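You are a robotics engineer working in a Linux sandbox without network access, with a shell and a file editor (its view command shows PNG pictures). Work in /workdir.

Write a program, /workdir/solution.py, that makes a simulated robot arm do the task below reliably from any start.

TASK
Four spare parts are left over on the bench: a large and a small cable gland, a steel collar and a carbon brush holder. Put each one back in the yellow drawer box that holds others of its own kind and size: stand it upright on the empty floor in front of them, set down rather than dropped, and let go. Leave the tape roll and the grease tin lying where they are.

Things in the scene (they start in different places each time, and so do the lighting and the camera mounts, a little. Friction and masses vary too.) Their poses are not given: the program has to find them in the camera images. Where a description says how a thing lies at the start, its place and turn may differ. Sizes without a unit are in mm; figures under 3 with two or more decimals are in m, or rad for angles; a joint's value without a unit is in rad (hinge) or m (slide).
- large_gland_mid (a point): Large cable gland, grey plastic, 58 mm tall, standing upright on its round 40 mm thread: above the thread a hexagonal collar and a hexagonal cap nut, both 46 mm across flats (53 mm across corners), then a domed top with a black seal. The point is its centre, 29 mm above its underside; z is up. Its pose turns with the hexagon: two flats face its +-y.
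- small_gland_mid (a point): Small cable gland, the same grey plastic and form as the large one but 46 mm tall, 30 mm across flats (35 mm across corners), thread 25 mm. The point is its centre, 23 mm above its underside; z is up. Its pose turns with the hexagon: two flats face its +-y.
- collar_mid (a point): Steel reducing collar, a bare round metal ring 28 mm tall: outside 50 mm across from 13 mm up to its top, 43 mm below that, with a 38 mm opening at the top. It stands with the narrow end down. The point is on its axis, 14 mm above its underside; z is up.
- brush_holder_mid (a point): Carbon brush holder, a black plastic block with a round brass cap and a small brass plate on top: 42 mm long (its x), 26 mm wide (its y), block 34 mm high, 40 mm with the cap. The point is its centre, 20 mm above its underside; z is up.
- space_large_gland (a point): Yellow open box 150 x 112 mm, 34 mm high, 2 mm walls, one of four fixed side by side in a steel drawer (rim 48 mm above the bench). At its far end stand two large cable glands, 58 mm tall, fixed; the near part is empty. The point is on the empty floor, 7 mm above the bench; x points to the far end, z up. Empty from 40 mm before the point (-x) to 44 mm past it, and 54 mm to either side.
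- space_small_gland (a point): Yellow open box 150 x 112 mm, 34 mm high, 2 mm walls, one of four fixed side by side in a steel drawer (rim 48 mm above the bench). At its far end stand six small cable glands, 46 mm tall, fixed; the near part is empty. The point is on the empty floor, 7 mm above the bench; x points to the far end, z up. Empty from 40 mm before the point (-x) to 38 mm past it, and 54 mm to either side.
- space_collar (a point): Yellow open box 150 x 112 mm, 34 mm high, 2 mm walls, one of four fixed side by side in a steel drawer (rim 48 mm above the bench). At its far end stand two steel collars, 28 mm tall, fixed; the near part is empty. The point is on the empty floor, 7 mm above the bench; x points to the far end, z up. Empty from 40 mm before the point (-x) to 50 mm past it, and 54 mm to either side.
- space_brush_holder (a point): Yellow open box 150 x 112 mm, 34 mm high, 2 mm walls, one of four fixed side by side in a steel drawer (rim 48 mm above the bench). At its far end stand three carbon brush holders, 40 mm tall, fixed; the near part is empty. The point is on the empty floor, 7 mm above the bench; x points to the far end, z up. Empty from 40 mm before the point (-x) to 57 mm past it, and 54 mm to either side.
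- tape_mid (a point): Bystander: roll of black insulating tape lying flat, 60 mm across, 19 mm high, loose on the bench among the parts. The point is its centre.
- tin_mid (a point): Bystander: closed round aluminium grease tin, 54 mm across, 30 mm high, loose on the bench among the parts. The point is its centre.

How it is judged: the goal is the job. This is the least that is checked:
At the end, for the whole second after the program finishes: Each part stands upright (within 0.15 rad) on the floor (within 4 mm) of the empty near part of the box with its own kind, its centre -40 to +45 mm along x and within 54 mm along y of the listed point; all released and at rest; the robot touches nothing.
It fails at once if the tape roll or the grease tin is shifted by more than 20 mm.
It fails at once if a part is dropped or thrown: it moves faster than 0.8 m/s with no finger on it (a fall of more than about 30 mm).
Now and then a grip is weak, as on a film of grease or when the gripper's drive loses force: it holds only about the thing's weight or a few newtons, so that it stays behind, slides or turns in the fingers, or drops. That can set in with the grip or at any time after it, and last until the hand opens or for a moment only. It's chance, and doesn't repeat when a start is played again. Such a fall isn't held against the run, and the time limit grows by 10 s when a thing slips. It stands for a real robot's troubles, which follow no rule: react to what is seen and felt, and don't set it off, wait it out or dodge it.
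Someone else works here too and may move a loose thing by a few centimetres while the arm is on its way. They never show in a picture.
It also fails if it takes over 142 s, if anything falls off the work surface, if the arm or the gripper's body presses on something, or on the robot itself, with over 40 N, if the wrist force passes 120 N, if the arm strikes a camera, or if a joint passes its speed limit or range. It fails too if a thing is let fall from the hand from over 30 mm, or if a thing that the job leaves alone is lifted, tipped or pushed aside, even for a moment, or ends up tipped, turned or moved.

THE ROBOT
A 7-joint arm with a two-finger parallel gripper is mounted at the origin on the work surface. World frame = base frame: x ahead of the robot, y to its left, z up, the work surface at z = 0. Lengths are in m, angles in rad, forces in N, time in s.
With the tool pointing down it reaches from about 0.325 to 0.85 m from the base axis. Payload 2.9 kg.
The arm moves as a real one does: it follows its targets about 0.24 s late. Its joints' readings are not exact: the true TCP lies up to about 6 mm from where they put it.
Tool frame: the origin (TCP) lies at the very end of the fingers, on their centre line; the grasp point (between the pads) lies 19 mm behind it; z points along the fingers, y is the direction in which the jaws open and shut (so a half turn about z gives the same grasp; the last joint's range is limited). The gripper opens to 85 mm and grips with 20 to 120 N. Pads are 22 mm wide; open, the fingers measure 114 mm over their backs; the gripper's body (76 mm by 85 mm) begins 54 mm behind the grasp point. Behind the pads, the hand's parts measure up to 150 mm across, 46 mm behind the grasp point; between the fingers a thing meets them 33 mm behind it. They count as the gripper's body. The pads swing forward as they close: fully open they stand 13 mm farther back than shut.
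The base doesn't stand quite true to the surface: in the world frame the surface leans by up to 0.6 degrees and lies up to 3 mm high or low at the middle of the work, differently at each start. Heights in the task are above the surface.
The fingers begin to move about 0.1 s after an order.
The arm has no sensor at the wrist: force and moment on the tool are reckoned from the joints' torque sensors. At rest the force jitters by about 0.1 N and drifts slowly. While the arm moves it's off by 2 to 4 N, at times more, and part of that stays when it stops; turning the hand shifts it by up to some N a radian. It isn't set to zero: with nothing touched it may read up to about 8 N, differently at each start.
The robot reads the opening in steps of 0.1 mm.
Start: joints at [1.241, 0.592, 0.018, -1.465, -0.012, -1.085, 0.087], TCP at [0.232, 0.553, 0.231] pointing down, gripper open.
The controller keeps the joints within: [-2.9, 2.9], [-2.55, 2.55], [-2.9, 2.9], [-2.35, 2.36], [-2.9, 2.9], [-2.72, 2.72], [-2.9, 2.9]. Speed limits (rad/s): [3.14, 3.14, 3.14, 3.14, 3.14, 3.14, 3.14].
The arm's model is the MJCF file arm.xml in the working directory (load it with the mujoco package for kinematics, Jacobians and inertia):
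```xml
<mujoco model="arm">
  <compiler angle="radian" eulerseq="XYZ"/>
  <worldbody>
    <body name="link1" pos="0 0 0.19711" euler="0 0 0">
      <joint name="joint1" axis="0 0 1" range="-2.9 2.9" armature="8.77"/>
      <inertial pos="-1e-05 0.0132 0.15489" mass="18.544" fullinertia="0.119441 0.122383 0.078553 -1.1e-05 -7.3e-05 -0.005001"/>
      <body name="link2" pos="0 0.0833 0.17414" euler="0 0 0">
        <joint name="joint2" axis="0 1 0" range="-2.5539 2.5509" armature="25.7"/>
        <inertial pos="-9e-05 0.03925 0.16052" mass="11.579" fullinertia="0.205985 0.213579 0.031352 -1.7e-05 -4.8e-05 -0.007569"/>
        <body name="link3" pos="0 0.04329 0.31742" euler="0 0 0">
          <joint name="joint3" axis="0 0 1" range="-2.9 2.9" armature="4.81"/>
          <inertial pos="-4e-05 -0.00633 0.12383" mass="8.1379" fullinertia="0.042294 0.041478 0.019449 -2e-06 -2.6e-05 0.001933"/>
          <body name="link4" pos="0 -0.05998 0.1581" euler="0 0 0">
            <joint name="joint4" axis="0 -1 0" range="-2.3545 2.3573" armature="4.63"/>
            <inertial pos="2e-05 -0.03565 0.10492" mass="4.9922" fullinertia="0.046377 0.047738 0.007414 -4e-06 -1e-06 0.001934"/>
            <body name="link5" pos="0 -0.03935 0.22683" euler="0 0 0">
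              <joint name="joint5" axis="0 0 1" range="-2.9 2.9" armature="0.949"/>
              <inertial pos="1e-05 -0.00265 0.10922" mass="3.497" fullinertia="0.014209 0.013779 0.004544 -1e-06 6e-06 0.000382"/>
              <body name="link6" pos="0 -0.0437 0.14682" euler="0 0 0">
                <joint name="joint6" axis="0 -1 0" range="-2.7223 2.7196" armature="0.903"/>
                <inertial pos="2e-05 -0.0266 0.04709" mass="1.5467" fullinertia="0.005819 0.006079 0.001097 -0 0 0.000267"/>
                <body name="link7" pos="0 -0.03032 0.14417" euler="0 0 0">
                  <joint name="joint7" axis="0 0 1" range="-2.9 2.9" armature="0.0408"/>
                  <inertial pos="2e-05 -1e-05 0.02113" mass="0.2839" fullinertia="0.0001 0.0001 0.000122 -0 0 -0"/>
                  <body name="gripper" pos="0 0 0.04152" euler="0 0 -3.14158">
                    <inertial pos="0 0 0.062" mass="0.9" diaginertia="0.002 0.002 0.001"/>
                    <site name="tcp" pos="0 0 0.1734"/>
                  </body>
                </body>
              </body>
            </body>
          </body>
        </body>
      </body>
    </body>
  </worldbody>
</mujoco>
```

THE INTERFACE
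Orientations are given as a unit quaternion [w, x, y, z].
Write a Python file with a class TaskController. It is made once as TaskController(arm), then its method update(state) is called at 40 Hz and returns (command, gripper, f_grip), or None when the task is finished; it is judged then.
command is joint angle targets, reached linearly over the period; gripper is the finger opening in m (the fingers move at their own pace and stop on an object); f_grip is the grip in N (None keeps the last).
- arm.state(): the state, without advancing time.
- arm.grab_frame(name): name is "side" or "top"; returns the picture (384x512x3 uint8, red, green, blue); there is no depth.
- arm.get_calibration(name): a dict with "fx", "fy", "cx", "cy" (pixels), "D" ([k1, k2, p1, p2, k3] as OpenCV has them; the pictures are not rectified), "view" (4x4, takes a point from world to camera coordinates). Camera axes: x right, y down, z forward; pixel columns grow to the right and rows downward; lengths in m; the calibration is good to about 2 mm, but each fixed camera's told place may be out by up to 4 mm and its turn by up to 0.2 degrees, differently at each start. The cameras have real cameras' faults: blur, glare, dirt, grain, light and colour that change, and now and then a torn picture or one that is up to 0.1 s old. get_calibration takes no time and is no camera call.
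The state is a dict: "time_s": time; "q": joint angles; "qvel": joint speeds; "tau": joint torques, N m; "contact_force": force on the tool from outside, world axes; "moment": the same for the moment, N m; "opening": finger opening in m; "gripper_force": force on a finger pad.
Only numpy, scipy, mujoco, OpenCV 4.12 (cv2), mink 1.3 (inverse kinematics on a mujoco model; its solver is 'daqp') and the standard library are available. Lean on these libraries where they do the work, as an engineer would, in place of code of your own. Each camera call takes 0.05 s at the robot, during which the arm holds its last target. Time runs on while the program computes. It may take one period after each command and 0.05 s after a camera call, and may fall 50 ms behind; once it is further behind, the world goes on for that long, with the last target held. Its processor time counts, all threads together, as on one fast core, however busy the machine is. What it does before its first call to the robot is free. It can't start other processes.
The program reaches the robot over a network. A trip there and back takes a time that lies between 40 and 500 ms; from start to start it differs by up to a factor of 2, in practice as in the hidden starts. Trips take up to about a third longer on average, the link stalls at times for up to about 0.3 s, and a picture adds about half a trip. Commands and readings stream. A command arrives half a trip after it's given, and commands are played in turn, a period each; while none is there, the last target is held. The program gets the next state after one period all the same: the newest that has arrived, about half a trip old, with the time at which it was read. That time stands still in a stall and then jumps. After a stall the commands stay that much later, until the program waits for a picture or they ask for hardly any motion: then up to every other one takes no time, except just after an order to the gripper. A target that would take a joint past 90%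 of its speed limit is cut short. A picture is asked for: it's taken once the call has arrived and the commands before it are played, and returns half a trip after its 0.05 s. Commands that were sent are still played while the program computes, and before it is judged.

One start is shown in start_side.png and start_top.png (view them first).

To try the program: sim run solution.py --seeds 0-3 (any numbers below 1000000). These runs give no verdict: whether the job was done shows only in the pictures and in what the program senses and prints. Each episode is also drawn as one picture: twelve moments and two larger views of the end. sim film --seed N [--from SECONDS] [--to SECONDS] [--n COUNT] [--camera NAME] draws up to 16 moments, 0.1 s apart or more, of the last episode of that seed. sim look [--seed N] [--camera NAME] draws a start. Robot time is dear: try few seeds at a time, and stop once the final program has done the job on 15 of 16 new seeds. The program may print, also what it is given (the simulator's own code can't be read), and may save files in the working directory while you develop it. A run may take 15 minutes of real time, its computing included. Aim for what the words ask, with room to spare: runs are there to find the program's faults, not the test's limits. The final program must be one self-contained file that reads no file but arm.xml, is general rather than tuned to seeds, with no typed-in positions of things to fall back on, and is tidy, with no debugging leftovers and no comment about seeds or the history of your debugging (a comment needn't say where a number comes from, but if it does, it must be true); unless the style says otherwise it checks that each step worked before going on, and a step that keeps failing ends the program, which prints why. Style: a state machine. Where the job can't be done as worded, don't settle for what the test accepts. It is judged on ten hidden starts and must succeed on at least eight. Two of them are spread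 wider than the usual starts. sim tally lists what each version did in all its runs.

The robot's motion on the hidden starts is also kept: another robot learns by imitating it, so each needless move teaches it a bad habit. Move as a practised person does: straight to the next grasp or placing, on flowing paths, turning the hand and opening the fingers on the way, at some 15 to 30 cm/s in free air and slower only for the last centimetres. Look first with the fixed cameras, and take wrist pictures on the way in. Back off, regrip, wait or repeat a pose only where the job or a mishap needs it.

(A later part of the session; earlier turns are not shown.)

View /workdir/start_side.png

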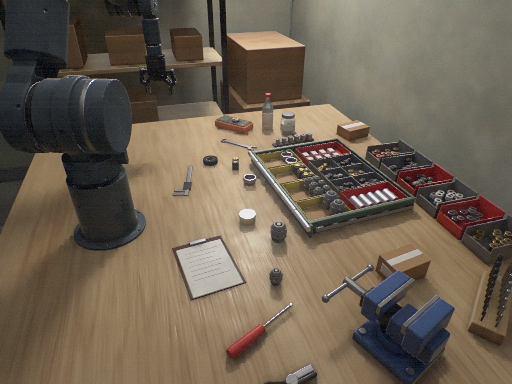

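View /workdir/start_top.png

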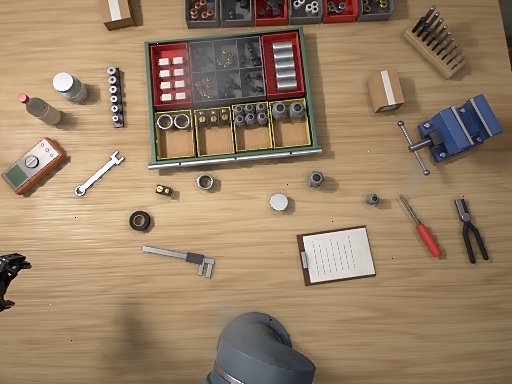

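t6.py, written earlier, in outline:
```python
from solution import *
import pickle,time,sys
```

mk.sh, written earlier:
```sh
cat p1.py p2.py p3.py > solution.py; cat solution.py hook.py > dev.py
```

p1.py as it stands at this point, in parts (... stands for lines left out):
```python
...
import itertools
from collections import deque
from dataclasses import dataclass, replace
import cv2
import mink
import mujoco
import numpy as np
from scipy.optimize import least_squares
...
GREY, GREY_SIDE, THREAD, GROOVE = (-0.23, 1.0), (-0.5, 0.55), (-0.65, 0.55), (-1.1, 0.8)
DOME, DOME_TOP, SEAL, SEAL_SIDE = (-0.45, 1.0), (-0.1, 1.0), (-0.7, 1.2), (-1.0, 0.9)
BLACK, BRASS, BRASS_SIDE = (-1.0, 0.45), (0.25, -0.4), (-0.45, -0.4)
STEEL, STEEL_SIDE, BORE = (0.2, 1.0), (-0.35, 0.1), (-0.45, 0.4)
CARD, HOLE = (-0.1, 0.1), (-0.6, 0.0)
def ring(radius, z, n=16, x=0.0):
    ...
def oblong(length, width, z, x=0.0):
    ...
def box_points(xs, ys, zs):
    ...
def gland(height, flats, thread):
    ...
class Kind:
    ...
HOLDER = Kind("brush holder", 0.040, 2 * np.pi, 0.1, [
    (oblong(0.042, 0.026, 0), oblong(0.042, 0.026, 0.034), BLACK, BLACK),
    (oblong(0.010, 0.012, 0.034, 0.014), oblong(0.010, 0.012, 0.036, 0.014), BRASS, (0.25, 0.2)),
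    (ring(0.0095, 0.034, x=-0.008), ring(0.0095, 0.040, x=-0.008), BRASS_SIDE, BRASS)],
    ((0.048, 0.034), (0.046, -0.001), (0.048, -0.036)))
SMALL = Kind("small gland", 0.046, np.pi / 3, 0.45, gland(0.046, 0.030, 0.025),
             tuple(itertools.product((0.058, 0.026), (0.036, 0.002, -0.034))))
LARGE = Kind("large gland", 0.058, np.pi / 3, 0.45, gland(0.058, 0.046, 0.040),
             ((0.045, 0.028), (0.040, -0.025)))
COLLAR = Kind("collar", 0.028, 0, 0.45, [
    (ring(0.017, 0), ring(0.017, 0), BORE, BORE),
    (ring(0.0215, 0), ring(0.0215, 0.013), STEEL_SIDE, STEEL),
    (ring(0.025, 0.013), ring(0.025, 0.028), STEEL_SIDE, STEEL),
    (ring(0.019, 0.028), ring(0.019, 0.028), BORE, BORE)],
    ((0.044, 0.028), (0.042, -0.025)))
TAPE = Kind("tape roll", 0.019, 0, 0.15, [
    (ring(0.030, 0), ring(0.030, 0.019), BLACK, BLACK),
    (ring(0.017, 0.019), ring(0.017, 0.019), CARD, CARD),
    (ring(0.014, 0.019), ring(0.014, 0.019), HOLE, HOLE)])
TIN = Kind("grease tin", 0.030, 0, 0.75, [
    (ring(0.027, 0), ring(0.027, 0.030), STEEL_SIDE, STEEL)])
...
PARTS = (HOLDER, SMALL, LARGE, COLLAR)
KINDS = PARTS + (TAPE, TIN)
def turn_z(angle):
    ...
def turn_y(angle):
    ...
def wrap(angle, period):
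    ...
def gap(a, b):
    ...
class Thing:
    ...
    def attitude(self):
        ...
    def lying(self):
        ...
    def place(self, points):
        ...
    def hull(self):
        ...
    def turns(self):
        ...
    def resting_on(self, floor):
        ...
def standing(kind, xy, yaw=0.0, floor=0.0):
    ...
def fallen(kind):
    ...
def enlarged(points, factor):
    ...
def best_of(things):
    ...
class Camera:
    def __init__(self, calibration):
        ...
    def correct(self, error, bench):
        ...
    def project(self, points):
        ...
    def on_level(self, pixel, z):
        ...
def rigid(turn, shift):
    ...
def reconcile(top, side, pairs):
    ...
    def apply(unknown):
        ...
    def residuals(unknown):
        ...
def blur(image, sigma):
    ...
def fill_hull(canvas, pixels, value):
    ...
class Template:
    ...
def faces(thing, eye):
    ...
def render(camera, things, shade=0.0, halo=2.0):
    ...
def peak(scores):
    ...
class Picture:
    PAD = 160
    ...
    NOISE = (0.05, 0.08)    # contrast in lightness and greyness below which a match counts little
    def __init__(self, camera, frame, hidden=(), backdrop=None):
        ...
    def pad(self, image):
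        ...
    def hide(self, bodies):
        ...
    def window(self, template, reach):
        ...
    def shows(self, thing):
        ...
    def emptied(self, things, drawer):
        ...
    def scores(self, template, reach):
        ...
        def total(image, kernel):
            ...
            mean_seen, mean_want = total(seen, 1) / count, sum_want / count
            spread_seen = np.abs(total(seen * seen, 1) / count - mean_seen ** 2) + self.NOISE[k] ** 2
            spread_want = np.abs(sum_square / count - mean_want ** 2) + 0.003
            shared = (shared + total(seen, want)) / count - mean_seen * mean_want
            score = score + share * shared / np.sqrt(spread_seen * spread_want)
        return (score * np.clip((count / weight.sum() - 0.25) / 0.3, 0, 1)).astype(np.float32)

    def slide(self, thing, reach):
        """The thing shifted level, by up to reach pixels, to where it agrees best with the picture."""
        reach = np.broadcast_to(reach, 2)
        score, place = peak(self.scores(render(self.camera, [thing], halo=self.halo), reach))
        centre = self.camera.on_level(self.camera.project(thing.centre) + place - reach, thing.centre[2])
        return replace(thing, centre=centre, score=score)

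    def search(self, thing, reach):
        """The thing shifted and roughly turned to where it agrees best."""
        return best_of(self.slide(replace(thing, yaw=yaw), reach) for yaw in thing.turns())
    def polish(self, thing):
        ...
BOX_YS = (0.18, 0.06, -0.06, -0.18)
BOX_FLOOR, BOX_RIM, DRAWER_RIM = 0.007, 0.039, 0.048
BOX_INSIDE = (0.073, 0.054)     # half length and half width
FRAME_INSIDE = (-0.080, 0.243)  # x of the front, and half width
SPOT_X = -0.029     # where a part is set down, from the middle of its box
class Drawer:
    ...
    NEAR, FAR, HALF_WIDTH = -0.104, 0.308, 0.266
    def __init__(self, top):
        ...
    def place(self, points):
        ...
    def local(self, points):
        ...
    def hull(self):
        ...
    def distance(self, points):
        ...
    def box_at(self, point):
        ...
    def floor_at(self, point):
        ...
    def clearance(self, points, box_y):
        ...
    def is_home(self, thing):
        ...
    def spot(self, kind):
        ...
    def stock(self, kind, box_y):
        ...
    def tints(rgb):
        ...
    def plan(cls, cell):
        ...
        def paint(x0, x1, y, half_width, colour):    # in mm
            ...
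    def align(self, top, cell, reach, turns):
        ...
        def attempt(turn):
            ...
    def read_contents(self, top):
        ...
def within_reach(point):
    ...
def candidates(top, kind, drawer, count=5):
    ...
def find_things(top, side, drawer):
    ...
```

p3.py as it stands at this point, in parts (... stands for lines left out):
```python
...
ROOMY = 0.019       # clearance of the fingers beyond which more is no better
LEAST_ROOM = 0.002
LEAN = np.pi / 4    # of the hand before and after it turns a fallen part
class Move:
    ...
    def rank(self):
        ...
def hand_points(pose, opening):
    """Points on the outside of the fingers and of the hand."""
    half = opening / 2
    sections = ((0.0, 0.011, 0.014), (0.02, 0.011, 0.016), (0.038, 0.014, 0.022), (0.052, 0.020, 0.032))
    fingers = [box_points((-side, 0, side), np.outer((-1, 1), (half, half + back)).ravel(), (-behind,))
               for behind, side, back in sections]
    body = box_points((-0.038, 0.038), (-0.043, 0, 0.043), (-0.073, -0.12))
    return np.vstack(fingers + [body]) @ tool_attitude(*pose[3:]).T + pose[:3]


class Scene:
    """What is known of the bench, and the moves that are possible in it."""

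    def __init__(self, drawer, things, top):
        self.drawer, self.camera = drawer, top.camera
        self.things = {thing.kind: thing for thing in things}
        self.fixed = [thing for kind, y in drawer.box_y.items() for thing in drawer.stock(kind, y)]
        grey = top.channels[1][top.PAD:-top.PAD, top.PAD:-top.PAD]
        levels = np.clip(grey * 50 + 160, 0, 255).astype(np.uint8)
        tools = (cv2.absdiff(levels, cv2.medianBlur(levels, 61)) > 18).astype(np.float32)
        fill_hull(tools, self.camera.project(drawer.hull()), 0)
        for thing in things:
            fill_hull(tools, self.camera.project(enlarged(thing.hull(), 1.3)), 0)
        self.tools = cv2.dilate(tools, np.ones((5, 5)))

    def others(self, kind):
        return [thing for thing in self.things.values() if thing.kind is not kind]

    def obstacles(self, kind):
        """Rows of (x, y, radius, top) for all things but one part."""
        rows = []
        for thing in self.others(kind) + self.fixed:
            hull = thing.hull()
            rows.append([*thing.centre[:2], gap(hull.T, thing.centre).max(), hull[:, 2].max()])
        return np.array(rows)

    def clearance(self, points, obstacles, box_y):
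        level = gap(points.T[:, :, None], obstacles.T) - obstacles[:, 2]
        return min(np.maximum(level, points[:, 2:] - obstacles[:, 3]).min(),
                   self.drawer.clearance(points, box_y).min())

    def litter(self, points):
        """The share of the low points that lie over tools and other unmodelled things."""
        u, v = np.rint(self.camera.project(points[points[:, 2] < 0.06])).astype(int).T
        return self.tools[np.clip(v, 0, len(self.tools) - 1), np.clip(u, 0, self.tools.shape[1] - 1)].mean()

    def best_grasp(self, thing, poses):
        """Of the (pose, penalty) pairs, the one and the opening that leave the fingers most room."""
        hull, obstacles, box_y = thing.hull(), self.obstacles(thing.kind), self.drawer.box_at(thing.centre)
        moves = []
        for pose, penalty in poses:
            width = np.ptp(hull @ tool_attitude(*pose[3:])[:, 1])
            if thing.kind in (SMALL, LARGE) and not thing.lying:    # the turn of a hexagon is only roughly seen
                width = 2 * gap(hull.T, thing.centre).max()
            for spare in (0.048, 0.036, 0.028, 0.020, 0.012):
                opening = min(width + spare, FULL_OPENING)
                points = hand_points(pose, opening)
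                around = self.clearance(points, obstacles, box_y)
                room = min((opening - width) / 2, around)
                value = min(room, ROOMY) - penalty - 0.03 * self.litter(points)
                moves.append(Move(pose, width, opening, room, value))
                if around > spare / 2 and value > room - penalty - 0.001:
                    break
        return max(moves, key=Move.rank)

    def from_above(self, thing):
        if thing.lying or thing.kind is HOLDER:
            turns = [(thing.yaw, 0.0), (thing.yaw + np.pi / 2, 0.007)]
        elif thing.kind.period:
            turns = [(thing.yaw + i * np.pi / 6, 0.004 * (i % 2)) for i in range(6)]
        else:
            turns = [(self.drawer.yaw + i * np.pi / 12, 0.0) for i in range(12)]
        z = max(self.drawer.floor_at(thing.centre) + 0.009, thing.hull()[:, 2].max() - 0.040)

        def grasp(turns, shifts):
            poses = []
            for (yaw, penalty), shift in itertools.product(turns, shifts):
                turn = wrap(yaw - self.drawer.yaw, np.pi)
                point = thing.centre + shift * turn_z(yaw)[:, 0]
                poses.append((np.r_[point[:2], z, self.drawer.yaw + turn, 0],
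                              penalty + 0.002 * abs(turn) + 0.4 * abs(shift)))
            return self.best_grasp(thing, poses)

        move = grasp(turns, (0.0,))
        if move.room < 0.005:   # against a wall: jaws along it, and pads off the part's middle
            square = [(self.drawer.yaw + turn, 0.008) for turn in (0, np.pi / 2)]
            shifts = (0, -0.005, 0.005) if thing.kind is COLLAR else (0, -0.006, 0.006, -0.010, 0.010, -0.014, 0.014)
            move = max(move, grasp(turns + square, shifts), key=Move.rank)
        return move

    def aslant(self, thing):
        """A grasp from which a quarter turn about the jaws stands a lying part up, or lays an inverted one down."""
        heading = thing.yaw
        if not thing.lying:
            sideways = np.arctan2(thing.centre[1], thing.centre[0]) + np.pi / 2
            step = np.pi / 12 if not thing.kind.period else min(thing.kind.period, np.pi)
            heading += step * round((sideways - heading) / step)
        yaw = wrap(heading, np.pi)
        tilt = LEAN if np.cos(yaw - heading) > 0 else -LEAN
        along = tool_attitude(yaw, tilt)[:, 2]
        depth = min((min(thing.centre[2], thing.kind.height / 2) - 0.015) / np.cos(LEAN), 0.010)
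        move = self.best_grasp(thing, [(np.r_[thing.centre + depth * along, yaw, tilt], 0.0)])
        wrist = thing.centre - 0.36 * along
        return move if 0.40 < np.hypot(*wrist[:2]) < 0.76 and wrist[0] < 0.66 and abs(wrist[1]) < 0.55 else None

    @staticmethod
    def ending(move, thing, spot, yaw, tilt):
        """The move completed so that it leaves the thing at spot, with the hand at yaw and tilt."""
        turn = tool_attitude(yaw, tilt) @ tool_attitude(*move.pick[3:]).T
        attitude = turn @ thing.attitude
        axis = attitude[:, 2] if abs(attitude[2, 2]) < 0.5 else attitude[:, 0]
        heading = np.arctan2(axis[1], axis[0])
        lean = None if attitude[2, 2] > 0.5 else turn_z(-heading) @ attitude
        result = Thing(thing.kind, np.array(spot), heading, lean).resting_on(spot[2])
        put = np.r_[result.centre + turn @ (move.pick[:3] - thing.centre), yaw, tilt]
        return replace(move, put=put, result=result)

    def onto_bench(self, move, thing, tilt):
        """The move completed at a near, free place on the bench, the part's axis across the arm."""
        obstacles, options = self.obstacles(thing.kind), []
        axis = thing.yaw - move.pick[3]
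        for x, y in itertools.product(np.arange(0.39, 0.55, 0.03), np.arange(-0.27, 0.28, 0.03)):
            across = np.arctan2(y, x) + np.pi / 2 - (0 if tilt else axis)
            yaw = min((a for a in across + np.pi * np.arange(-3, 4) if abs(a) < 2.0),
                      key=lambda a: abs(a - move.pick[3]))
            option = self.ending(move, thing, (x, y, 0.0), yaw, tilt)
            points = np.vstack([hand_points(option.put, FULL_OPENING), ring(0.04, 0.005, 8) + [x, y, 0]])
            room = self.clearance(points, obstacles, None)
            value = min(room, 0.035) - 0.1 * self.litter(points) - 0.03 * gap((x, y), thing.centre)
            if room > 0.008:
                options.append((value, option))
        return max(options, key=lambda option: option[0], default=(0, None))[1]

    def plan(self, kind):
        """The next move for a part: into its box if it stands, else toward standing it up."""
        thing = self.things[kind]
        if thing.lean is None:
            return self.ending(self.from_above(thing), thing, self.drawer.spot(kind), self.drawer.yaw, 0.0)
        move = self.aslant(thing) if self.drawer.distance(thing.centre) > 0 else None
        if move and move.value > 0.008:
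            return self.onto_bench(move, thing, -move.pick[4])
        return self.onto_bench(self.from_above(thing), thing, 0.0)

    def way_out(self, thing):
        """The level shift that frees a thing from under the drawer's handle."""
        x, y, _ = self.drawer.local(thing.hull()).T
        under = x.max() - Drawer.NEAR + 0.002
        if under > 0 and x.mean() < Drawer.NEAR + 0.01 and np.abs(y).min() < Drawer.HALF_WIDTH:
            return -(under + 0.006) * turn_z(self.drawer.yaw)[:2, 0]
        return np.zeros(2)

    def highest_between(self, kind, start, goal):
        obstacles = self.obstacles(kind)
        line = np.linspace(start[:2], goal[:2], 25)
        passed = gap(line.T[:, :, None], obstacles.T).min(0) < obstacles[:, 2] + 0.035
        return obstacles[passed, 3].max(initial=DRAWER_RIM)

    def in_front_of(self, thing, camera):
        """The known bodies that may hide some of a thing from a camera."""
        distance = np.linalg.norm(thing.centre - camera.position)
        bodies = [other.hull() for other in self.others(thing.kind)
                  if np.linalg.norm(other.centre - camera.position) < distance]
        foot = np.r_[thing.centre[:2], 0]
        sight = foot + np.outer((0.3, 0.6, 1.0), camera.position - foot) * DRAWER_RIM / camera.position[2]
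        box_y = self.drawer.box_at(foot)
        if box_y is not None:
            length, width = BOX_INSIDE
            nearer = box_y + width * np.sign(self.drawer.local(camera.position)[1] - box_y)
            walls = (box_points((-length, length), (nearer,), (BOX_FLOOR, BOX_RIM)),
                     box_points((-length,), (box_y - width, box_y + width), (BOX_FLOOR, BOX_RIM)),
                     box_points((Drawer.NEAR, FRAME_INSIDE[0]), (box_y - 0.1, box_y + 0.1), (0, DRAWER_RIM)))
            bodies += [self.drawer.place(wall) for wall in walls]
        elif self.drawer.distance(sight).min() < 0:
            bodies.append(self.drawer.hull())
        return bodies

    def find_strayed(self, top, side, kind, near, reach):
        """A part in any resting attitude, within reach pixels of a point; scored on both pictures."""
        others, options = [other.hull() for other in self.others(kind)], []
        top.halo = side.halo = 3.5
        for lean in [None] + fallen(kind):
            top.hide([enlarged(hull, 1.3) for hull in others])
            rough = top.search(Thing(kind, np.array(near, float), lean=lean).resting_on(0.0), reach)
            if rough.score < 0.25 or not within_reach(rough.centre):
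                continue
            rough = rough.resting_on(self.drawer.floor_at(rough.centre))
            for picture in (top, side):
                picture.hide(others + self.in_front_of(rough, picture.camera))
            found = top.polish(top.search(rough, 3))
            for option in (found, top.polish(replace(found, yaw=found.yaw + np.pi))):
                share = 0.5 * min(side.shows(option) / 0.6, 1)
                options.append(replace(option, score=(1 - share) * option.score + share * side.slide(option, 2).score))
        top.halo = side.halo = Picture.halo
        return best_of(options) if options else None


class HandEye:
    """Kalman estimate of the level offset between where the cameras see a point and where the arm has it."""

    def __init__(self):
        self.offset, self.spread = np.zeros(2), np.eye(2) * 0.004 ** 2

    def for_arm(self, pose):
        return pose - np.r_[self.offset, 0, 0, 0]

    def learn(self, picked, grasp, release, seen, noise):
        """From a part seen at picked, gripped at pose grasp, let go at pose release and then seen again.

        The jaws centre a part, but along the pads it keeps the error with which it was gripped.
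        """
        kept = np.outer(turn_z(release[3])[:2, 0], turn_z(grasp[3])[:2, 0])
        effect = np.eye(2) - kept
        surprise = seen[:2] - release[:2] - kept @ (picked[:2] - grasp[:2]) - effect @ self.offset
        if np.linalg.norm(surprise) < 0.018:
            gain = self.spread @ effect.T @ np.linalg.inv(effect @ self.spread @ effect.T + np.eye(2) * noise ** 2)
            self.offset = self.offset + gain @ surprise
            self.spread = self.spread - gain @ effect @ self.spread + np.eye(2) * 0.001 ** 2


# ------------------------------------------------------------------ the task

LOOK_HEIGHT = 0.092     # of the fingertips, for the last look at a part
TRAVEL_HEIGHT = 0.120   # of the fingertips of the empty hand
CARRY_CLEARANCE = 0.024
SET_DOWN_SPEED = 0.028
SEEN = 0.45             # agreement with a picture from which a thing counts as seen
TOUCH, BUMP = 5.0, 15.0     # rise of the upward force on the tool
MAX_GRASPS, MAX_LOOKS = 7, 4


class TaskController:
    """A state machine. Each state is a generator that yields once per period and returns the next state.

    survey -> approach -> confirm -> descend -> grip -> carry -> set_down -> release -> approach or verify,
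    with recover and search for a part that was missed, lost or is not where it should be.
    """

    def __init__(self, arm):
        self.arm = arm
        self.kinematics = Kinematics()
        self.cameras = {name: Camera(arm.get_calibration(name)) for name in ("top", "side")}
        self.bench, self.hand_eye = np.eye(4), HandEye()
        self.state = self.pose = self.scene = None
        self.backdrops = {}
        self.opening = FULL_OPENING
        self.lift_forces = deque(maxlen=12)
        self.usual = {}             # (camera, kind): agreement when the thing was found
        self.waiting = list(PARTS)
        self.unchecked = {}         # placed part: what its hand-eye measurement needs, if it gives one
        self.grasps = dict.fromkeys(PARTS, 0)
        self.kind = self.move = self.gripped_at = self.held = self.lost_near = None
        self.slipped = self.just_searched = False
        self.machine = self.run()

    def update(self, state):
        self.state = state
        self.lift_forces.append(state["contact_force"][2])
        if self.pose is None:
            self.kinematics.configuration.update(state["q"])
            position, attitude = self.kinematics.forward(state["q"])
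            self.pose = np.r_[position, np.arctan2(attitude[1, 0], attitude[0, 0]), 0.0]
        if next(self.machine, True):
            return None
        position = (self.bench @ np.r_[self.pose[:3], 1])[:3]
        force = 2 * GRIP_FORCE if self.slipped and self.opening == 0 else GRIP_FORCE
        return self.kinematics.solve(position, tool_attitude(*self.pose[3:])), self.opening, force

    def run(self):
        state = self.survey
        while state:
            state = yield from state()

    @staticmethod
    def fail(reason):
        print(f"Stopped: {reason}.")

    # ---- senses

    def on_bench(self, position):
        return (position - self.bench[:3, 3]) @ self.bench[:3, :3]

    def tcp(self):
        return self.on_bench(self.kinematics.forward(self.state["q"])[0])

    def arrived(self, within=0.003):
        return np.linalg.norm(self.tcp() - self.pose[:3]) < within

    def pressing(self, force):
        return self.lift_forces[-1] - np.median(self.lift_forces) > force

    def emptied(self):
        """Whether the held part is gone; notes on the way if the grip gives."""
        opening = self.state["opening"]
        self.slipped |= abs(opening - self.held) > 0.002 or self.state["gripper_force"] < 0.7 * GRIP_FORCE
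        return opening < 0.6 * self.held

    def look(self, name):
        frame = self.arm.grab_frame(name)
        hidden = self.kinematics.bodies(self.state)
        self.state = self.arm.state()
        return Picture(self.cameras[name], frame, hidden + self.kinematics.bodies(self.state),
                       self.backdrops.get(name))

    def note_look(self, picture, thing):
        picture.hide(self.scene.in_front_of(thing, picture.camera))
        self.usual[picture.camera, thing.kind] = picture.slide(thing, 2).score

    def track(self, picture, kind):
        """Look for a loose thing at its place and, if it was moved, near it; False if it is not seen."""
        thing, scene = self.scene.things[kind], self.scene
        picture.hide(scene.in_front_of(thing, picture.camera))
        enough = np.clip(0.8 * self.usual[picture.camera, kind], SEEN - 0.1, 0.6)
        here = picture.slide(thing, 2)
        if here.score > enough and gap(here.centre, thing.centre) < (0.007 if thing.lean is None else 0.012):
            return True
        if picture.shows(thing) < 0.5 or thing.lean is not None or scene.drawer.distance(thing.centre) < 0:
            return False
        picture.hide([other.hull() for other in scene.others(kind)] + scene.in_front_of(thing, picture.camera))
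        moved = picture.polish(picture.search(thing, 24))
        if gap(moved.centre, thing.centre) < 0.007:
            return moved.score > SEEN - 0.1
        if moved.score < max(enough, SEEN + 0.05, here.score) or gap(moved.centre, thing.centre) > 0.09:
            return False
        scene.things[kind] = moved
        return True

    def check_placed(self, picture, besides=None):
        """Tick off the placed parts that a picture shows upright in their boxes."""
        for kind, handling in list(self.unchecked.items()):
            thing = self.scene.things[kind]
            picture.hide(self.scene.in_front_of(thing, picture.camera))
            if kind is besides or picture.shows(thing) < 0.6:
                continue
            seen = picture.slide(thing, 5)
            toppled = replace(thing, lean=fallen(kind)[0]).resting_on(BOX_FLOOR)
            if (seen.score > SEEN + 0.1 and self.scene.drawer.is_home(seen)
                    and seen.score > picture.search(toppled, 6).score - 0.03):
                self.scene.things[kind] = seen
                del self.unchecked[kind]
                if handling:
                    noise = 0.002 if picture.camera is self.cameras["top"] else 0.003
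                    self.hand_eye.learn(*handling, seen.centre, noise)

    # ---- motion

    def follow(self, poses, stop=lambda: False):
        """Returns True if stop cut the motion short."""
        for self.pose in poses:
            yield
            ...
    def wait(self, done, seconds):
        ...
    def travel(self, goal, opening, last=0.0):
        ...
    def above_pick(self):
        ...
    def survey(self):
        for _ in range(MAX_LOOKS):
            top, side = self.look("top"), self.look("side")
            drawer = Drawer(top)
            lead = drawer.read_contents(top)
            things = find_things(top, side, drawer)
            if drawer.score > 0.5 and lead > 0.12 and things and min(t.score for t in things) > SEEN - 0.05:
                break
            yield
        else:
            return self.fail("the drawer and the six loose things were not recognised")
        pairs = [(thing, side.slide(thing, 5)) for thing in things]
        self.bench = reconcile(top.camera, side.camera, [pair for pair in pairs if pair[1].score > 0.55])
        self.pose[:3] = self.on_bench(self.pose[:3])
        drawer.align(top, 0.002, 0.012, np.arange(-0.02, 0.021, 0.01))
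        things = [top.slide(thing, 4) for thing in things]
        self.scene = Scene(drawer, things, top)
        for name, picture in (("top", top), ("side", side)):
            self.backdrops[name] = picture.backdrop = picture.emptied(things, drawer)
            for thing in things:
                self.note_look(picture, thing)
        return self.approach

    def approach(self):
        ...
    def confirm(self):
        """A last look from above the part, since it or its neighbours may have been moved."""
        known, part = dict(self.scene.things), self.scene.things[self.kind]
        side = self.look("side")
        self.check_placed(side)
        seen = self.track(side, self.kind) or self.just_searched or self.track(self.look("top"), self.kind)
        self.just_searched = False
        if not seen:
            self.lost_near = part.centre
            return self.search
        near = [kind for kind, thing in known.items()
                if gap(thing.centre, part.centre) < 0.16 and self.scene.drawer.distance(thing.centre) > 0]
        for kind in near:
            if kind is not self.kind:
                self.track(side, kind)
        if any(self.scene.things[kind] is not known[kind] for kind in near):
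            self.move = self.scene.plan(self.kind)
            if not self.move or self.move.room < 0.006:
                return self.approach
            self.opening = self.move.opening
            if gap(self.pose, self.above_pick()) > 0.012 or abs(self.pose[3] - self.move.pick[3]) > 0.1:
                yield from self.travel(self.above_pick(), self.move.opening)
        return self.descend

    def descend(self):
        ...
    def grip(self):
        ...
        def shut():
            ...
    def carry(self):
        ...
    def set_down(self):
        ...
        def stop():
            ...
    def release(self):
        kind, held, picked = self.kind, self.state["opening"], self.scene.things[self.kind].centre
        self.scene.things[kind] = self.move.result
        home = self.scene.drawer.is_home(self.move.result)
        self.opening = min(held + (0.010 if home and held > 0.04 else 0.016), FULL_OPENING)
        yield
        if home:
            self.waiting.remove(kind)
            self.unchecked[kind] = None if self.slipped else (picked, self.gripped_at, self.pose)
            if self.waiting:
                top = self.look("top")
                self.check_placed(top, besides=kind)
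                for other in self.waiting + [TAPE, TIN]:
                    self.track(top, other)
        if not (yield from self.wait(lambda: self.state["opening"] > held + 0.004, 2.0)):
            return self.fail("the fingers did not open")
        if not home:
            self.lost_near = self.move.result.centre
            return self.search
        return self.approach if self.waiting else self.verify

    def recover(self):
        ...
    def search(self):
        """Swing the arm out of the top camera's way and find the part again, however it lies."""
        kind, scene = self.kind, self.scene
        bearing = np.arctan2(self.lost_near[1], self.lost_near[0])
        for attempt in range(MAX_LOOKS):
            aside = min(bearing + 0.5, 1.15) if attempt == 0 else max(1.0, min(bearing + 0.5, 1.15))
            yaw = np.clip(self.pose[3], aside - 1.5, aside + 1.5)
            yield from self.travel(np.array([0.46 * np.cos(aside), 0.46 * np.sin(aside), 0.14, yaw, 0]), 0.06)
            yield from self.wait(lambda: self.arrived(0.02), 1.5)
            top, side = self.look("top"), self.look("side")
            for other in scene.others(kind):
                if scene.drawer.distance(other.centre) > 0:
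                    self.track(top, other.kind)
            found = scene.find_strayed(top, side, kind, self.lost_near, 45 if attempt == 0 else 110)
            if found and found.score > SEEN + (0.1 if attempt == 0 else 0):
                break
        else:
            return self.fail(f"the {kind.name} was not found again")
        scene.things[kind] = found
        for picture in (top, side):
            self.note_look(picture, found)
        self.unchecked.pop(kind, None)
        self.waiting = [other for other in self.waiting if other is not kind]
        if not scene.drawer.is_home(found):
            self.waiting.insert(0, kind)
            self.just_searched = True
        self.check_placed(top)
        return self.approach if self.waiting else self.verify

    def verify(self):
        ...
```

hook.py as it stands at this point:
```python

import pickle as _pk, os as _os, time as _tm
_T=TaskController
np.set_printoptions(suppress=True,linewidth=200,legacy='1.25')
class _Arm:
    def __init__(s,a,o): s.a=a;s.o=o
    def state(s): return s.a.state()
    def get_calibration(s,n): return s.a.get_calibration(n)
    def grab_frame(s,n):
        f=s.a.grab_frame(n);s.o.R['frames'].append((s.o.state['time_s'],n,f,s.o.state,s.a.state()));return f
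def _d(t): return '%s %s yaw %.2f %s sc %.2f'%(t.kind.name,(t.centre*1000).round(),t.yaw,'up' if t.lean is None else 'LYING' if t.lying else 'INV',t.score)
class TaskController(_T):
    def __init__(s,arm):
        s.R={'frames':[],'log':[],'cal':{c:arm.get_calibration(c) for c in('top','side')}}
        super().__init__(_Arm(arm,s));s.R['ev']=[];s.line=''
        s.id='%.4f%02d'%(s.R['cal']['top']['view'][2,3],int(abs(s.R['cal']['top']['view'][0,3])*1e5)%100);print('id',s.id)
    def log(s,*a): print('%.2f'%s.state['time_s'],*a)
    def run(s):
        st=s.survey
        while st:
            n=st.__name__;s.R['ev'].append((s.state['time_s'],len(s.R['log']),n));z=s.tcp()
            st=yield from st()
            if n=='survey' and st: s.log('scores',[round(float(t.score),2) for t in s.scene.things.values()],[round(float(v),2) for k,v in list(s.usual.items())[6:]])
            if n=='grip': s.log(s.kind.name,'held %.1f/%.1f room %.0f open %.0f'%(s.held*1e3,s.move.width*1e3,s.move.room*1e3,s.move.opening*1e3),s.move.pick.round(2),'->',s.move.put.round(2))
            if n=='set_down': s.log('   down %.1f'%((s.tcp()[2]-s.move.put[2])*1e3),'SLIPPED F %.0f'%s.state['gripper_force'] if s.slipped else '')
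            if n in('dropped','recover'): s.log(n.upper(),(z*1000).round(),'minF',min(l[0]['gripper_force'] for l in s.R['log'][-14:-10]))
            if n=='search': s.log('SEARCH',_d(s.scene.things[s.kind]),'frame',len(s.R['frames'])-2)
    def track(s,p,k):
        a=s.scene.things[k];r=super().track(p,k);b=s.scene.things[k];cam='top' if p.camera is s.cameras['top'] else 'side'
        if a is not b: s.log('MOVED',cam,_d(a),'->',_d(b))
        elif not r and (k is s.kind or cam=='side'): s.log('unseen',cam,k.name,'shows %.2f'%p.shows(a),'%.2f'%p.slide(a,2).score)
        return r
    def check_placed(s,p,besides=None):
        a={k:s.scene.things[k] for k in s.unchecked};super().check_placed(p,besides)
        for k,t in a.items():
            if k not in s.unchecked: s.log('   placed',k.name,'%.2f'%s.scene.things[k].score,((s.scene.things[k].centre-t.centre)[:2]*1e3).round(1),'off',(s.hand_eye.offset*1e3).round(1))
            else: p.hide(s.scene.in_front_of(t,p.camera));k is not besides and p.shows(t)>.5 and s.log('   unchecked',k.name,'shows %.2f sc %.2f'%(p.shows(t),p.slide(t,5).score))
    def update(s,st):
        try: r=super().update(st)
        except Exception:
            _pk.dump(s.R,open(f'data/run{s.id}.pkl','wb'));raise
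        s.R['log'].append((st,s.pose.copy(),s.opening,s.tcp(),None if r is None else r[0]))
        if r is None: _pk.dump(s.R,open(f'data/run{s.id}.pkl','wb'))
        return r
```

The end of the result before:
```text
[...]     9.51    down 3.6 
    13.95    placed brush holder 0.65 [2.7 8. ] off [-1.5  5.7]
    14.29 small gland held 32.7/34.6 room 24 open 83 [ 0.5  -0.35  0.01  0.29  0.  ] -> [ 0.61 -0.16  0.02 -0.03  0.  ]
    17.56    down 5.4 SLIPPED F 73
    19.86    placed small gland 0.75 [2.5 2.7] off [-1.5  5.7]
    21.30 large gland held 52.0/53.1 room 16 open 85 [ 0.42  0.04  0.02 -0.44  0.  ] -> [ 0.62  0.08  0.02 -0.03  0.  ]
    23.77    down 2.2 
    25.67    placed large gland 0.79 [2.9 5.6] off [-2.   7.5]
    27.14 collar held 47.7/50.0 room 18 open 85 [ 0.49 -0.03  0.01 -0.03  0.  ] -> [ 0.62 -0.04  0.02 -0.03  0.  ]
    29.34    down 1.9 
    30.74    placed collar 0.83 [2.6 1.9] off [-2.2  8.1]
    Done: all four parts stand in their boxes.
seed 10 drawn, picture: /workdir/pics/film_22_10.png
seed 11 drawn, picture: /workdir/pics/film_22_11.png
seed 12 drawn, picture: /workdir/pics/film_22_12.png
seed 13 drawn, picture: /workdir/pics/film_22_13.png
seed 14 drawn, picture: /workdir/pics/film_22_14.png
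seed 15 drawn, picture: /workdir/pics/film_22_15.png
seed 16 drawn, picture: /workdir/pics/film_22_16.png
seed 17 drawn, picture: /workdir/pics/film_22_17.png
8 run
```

```bash
cd /workdir; cat > t10.py <<'E'
from t6 import *
ids='1.105186 1.127481 1.126161 1.133598 1.155276 1.131485 1.119136 1.141609 1.132935 1.130811 1.126419 1.126174'.split()
for id in ids:
    R,P,dr,sc=setup(id);F=R['frames']
    raw={n:Camera(R['cal'][n]) for n in('top','side')};C={n:p.camera for _,n,p in P[:2]}
    dis=np.median([raw['side'].on_level(C['side'].project(t.centre),t.centre[2])-raw['top'].on_level(C['top'].project(t.centre),t.centre[2]) for t in sc.things.values()],0)
    p=dr.spot(SMALL);sh=p-raw['top'].on_level(C['top'].project(p),p[2])
    print(id,'side-top',(dis[:2]*1e3).round(1),'top corr',(sh[:2]*1e3).round(1))
    for t,i,n in R['ev']:
        if n!='release':continue
        pose=R['log'][i][1];k=min(PARTS,key=lambda k:gap(dr.spot(k),pose));th=standing(k,pose,dr.yaw,.007);sc.things[k]=th;o={'top':[],'side':[]};mg=[]
        for tt,nn,p in P:
            if tt<t+1:continue
            p.hide(sc.in_front_of(th,p.camera))
            if p.shows(th)<.75:continue
            s=p.search(th,5)
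            if s.score>.55:
                o[nn].append((s.centre-th.centre)[:2]*1e3)
                if nn=='side':
                    m=[]
                    for h in(2,3.5):
                        p.halo=h;m.append(p.slide(s,2).score-p.search(replace(th,lean=fallen(k)[0]).resting_on(.007),6).score)
                    p.halo=2;mg.append(m)
        print('   %-13s y %5.2f'%(k.name,pose[1]),*['%s %s'%(n,np.mean(v,0).round(1) if v else '-') for n,v in o.items()],np.mean(mg,0).round(2) if mg else '')
E
python3 t10.py
```

```text
1.105186 side-top [-3.8 -0.5] top corr [-1.9 -0.3]
   brush holder  y -0.19 top [-0.8  3.8] side [-1.1  5.8] [0.09 0.05]
   small gland   y  0.16 top - side - 
   collar        y -0.07 top - side - 
   large gland   y  0.05 top - side [2.  4.9] [0.08 0.06]
1.127481 side-top [  3.2 -12.7] top corr [ 2.6 -2.9]
   brush holder  y  0.26 top [-5.1  8.2] side - 
   large gland   y -0.10 top [-3.3  8. ] side [-3.5  7. ] [0.03 0.02]
   small gland   y  0.14 top [-1.9  8.1] side [ 0.8 10.2] [0.07 0.06]
   collar        y  0.02 top [-0.5  6.8] side - 
1.126161 side-top [-2.8  1.2] top corr [-1.4 -0.1]
   brush holder  y -0.23 top [-0.3  5.2] side [-0.2  7. ] [0.15 0.12]
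   small gland   y  0.00 top - side [3.6 9.7] [0.1  0.08]
   large gland   y -0.12 top - side [0.7 6.6] [0.06 0.06]
   collar        y  0.12 top - side - 
1.133598 side-top [-2.2 -8.2] top corr [-0.5 -0.9]
   brush holder  y  0.02 top [-2.1  1.1] side [-1.   3.8] [0.1  0.08]
   small gland   y -0.10 top [2.9 0.1] side [4.1 5.3] [0.06 0.05]
   collar        y  0.26 top [-3.1  2.2] side - 
   large gland   y  0.14 top [4.8 0.8] side [5.7 2.3] [-0.01 -0.01]
1.155276 side-top [-0.7  9.7] top corr [-0.8  1.7]
   brush holder  y -0.10 top [5.8 2.4] side [4.8 2.3] [0.09 0.09]
   small gland   y -0.22 top [-2.3  4.7] side [-1.6  2.7] [0.02 0.02]
   large gland   y  0.02 top - side [3.5 0.7] [0.02 0.01]
   collar        y  0.14 top - side - 
1.131485 side-top [4.5 0.2] top corr [2.3 0.1]
   brush holder  y  0.25 top [-3.6  6.2] side - 
   small gland   y  0.01 top [-3.2  3.8] side [-6.1 -4.1] [0.02 0.02]
   large gland   y  0.13 top [-3.1  4.8] side [ -9.8 -17.3] [-0.04 -0.04]
   collar        y -0.11 top - side [1.4 4.6] [0.3  0.29]
1.119136 side-top [-5.3  2.3] top corr [-2.4  1.1]
   brush holder  y  0.03 top [6.5 7.3] side [ 6.3 11.2] [0.08 0.08]
   small gland   y -0.21 top [2.3 6.1] side [ 4.7 13.8] [0.03 0.03]
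   large gland   y  0.14 top - side - 
   collar        y -0.09 top - side - 
1.141609 side-top [-4.9 -0.3] top corr [-2.5 -0.1]
   brush holder  y -0.16 top [7.1 5.1] side [6.5 2.9] [0.08 0.06]
   small gland   y  0.20 top - side [ 3.2 13.9] [0.04 0.03]
   large gland   y -0.05 top [3.  5.8] side [3.1 7.5] [-0.05 -0.05]
   collar        y  0.07 top - side - 
1.132935 side-top [-0.9 -7.1] top corr [ 0.4 -0.8]
   brush holder  y -0.07 top [5.8 7. ] side [6.6 8.5] [0.13 0.14]
   small gland   y  0.17 top [-13.3   4.5] side [-8.8 17.3] [0.09 0.08]
   large gland   y  0.05 top [-1.4  7.8] side [-0.1 10.9] [-0.03 -0.04]
   collar        y -0.19 top - side [-9.1  9. ] [0.25 0.23]
1.130811 side-top [-2.3 -9.5] top corr [-0.4 -2.4]
   brush holder  y  0.05 top [2.2 5. ] side [4.4 6.5] [0.05 0.06]
   small gland   y  0.29 top [-0.2  3.7] side - 
   large gland   y -0.07 top [2.9 2.1] side [3.1 5.5] [-0.05 -0.06]
   collar        y  0.17 top - side - 
1.126419 side-top [1.6 5.7] top corr [0.7 2.1]
   brush holder  y -0.04 top [1.1 2.4] side [2.3 3.5] [0.08 0.09]
   large gland   y  0.08 top - side [-3.6  7.9] [-0.02 -0.02]
   collar        y -0.16 top - side [3.4 5. ] [0.19 0.17]
   small gland   y -0.28 top - side [6.5 6. ] [0.03 0.03]
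1.126174 side-top [ 2.6 -3.8] top corr [ 2.1 -2.1]
   brush holder  y  0.20 top [2.7 8. ] side - 
   small gland   y -0.17 top [-0.4  6.4] side [0.7 7. ] [0.07 0.05]
   large gland   y  0.07 top - side [0.7 7.7] [ 0.02 -0.  ]
   collar        y -0.05 top - side -
```

```bash
cd /workdir; python3 - <<'E'
def rep(a,b):
    global s
    assert a in s,a
    s=s.replace(a,b)
s=open('p1.py').read()
rep('''    def slide(self, thing, reach):
        """The thing shifted level, by up to reach pixels, to where it agrees best with the picture."""
        reach = np.broadcast_to(reach, 2)
        score, place = peak(self.scores(render(self.camera, [thing], halo=self.halo), reach))
''','''    def portrait(self, thing):
        """A template cut from this picture: how the thing stands out from the backdrop."""
        template = render(self.camera, [thing])
        window = self.window(template, (0, 0))
        change = [channel[window] - behind[window] for channel, behind in zip(self.channels, self.backdrop)]
        return replace(template, channels=change, covers=(0, 0), weight=template.weight * self.visible[window])

    def slide(self, thing, reach, template=None):
        """The thing shifted level, by up to reach pixels, to where it agrees best with the picture."""
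        reach = np.broadcast_to(reach, 2)
        score, place = peak(self.scores(template or render(self.camera, [thing], halo=self.halo), reach))
''')
open('p1.py','w').write(s)
s=open('p3.py').read()
a=s.index("    def note_look");b=s.index("    def check_placed")
s=s[:a]+'''    def remember(self, thing, *pictures):
        """Take a thing's pose as known, and keep how it looks in the pictures that show it."""
        self.scene.things[thing.kind], self.portraits[thing.kind] = thing, {}
        for picture in pictures:
            picture.hide(self.scene.in_front_of(thing, picture.camera))
            if picture.shows(thing) > 0.4:
                self.portraits[thing.kind][picture.camera] = picture.portrait(thing)

    def track(self, picture, kind):
        """Look for a loose thing at its place and, if it was moved, near it; False if it is not seen."""
        thing, scene = self.scene.things[kind], self.scene
        in_front = scene.in_front_of(thing, picture.camera)
        picture.hide(in_front)
        here = picture.slide(thing, 3, self.portraits[kind].get(picture.camera))
        if here.score > SURE and gap(here.centre, thing.centre) < 0.006:
            return True
        if picture.shows(thing) < 0.4 or thing.lean is not None or scene.drawer.distance(thing.centre) < 0:
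            return False
        picture.hide(in_front + [other.hull() for other in scene.others(kind)])
        moved = picture.polish(picture.search(thing, 24))
        if gap(moved.centre, thing.centre) < 0.008:
            return moved.score > SEEN
        if moved.score < max(SURE, picture.slide(thing, 0).score + 0.1) or gap(moved.centre, thing.centre) > 0.09:
            return False
        self.remember(moved, picture)
        return True

'''+s[b:]
rep('''        self.usual = {}             # (camera, kind): agreement when the thing was found
''','''        self.portraits = {}         # by kind and camera
''')
rep('''        for name, picture in (("top", top), ("side", side)):
            self.backdrops[name] = picture.backdrop = picture.emptied(things, drawer)
            for thing in things:
                self.note_look(picture, thing)
''','''        for name, picture in (("top", top), ("side", side)):
            self.backdrops[name] = picture.backdrop = picture.emptied(things, drawer)
        for thing in things:
            self.remember(thing, top, side)
''')
rep('''        scene.things[kind] = found
        for picture in (top, side):
            self.note_look(picture, found)
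''','''        self.remember(found, top, side)
''')
rep("        self.scene.things[kind] = self.move.result\n","        self.remember(self.move.result)\n")
rep("SEEN = 0.45             # agreement with a picture from which a thing counts as seen","SEEN, SURE = 0.45, 0.58     # agreement of a thing with a picture")
rep("found.score > SEEN + (0.1 if attempt == 0 else 0)","found.score > (SURE if attempt == 0 else SEEN)")
a=s.index("            if (seen.score > SEEN + 0.1");b=s.index("    # ---- motion")
s=s[:a]+'''            benefit = 0.08 if handling else 0.02    # of the doubt, for a part that was held firmly
            if (seen.score > SURE and self.scene.drawer.is_home(seen)
                    and seen.score + benefit > picture.search(toppled, 6).score):
                self.remember(seen)
                del self.unchecked[kind]
                # From the side, only the dark holder is placed exactly enough against a box's walls.
                if handling and (kind is HOLDER or picture.camera is self.cameras["top"]):
                    self.hand_eye.learn(*handling, seen.centre)

'''+s[b:]
rep("seen, noise):","seen):");rep("noise ** 2","0.0025 ** 2")
rep("self.offset, self.spread = np.zeros(2), np.eye(2) * 0.004 ** 2","self.offset = np.array([0.0, 0.0045])     # the mean measured in this cell\n        self.spread = np.eye(2) * 0.0035 ** 2")
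rep('''        seen = self.track(side, self.kind) or self.just_searched or self.track(self.look("top"), self.kind)
''','''        seen = self.track(side, self.kind) or self.just_searched
        # The side camera misjudges the distance of a moved part that it sees only in part.
        if not seen or (self.scene.things[self.kind] is not part and side.shows(self.scene.things[self.kind]) < 0.85):
            seen = self.track(self.look("top"), self.kind) or seen
''')
open('p3.py','w').write(s)
s=open('hook.py').read()
rep(",[round(float(v),2) for k,v in list(s.usual.items())[6:]]","")
open('hook.py','w').write(s)
E
sh mk.sh; cat > t11.py <<'E'
from t6 import *
ids='1.126161 1.133598 1.155276 1.131485 1.119136 1.141609 1.132935 1.130811 1.126419 1.126174'.split()
for id in ids:
    R,P,dr,sc=setup(id);c=TaskController.__new__(TaskController);c.scene=sc;c.portraits={};lo=[]
    for t in list(sc.things.values()): c.remember(t,P[0][2],P[1][2])
    for t,n,p in P[2:]:
        for tt,i,e in R['ev']:
            if e=='grip' and tt<=t+.01:
                for k in [k for k,x in sc.things.items() if gap(x.centre,R['log'][i][1])<.045 and k in PARTS]: del sc.things[k]
        for k,a in list(sc.things.items()):
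            r=c.track(p,k);b=sc.things[k]
            if a is not b: print(id,'%.1f'%t,n,'moved',k.name,((b.centre-a.centre)*1e3).round(),'%.2f'%b.score)
            elif p.shows(a)>.6:
                h=p.slide(a,3,c.portraits[k].get(p.camera));lo.append(h.score)
                if not r: print(id,'%.1f'%t,n,'unseen',k.name,h.score,p.shows(a))
    print(id,np.sort(lo)[:4].round(2),np.median(lo).round(2))
E
python3 t11.py
```

```text
1.126161 19.0 side moved large gland [17. -9.  0.] 0.85
1.126161 [0.82 0.89 0.89 0.9 ] 0.93
1.133598 4.8 side moved large gland [-13.  21.   0.] 0.72
1.133598 [0.83 0.84 0.89 0.9 ] 0.95
1.155276 [0.84 0.85 0.85 0.85] 0.88
1.131485 11.3 top moved grease tin [-15. -34.   0.] 0.65
1.131485 13.5 side moved grease tin [15. 32.  0.] 0.80
1.131485 26.7 top unseen grease tin 0.4575053 1.0
1.131485 29.9 top unseen grease tin 0.49159995 1.0
1.131485 [0.46 0.49 0.57 0.62] 0.79
1.119136 [0.86 0.88 0.93 0.93] 0.95
1.141609 4.0 side moved large gland [-17. -23.   0.] 0.77
1.141609 [0.68 0.78 0.82 0.83] 0.92
1.132935 17.3 side moved grease tin [-10.  -3.   0.] 0.78
1.132935 21.8 top moved grease tin [10.  3.  0.] 0.83
1.132935 [0.82 0.87 0.87 0.87] 0.92
1.130811 [0.85 0.86 0.86 0.87] 0.94
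1.126419 4.8 side moved large gland [20. -3.  0.] 0.85
1.126419 [0.78 0.83 0.89 0.89] 0.91
1.126174 [0.83 0.85 0.85 0.86] 0.88
```

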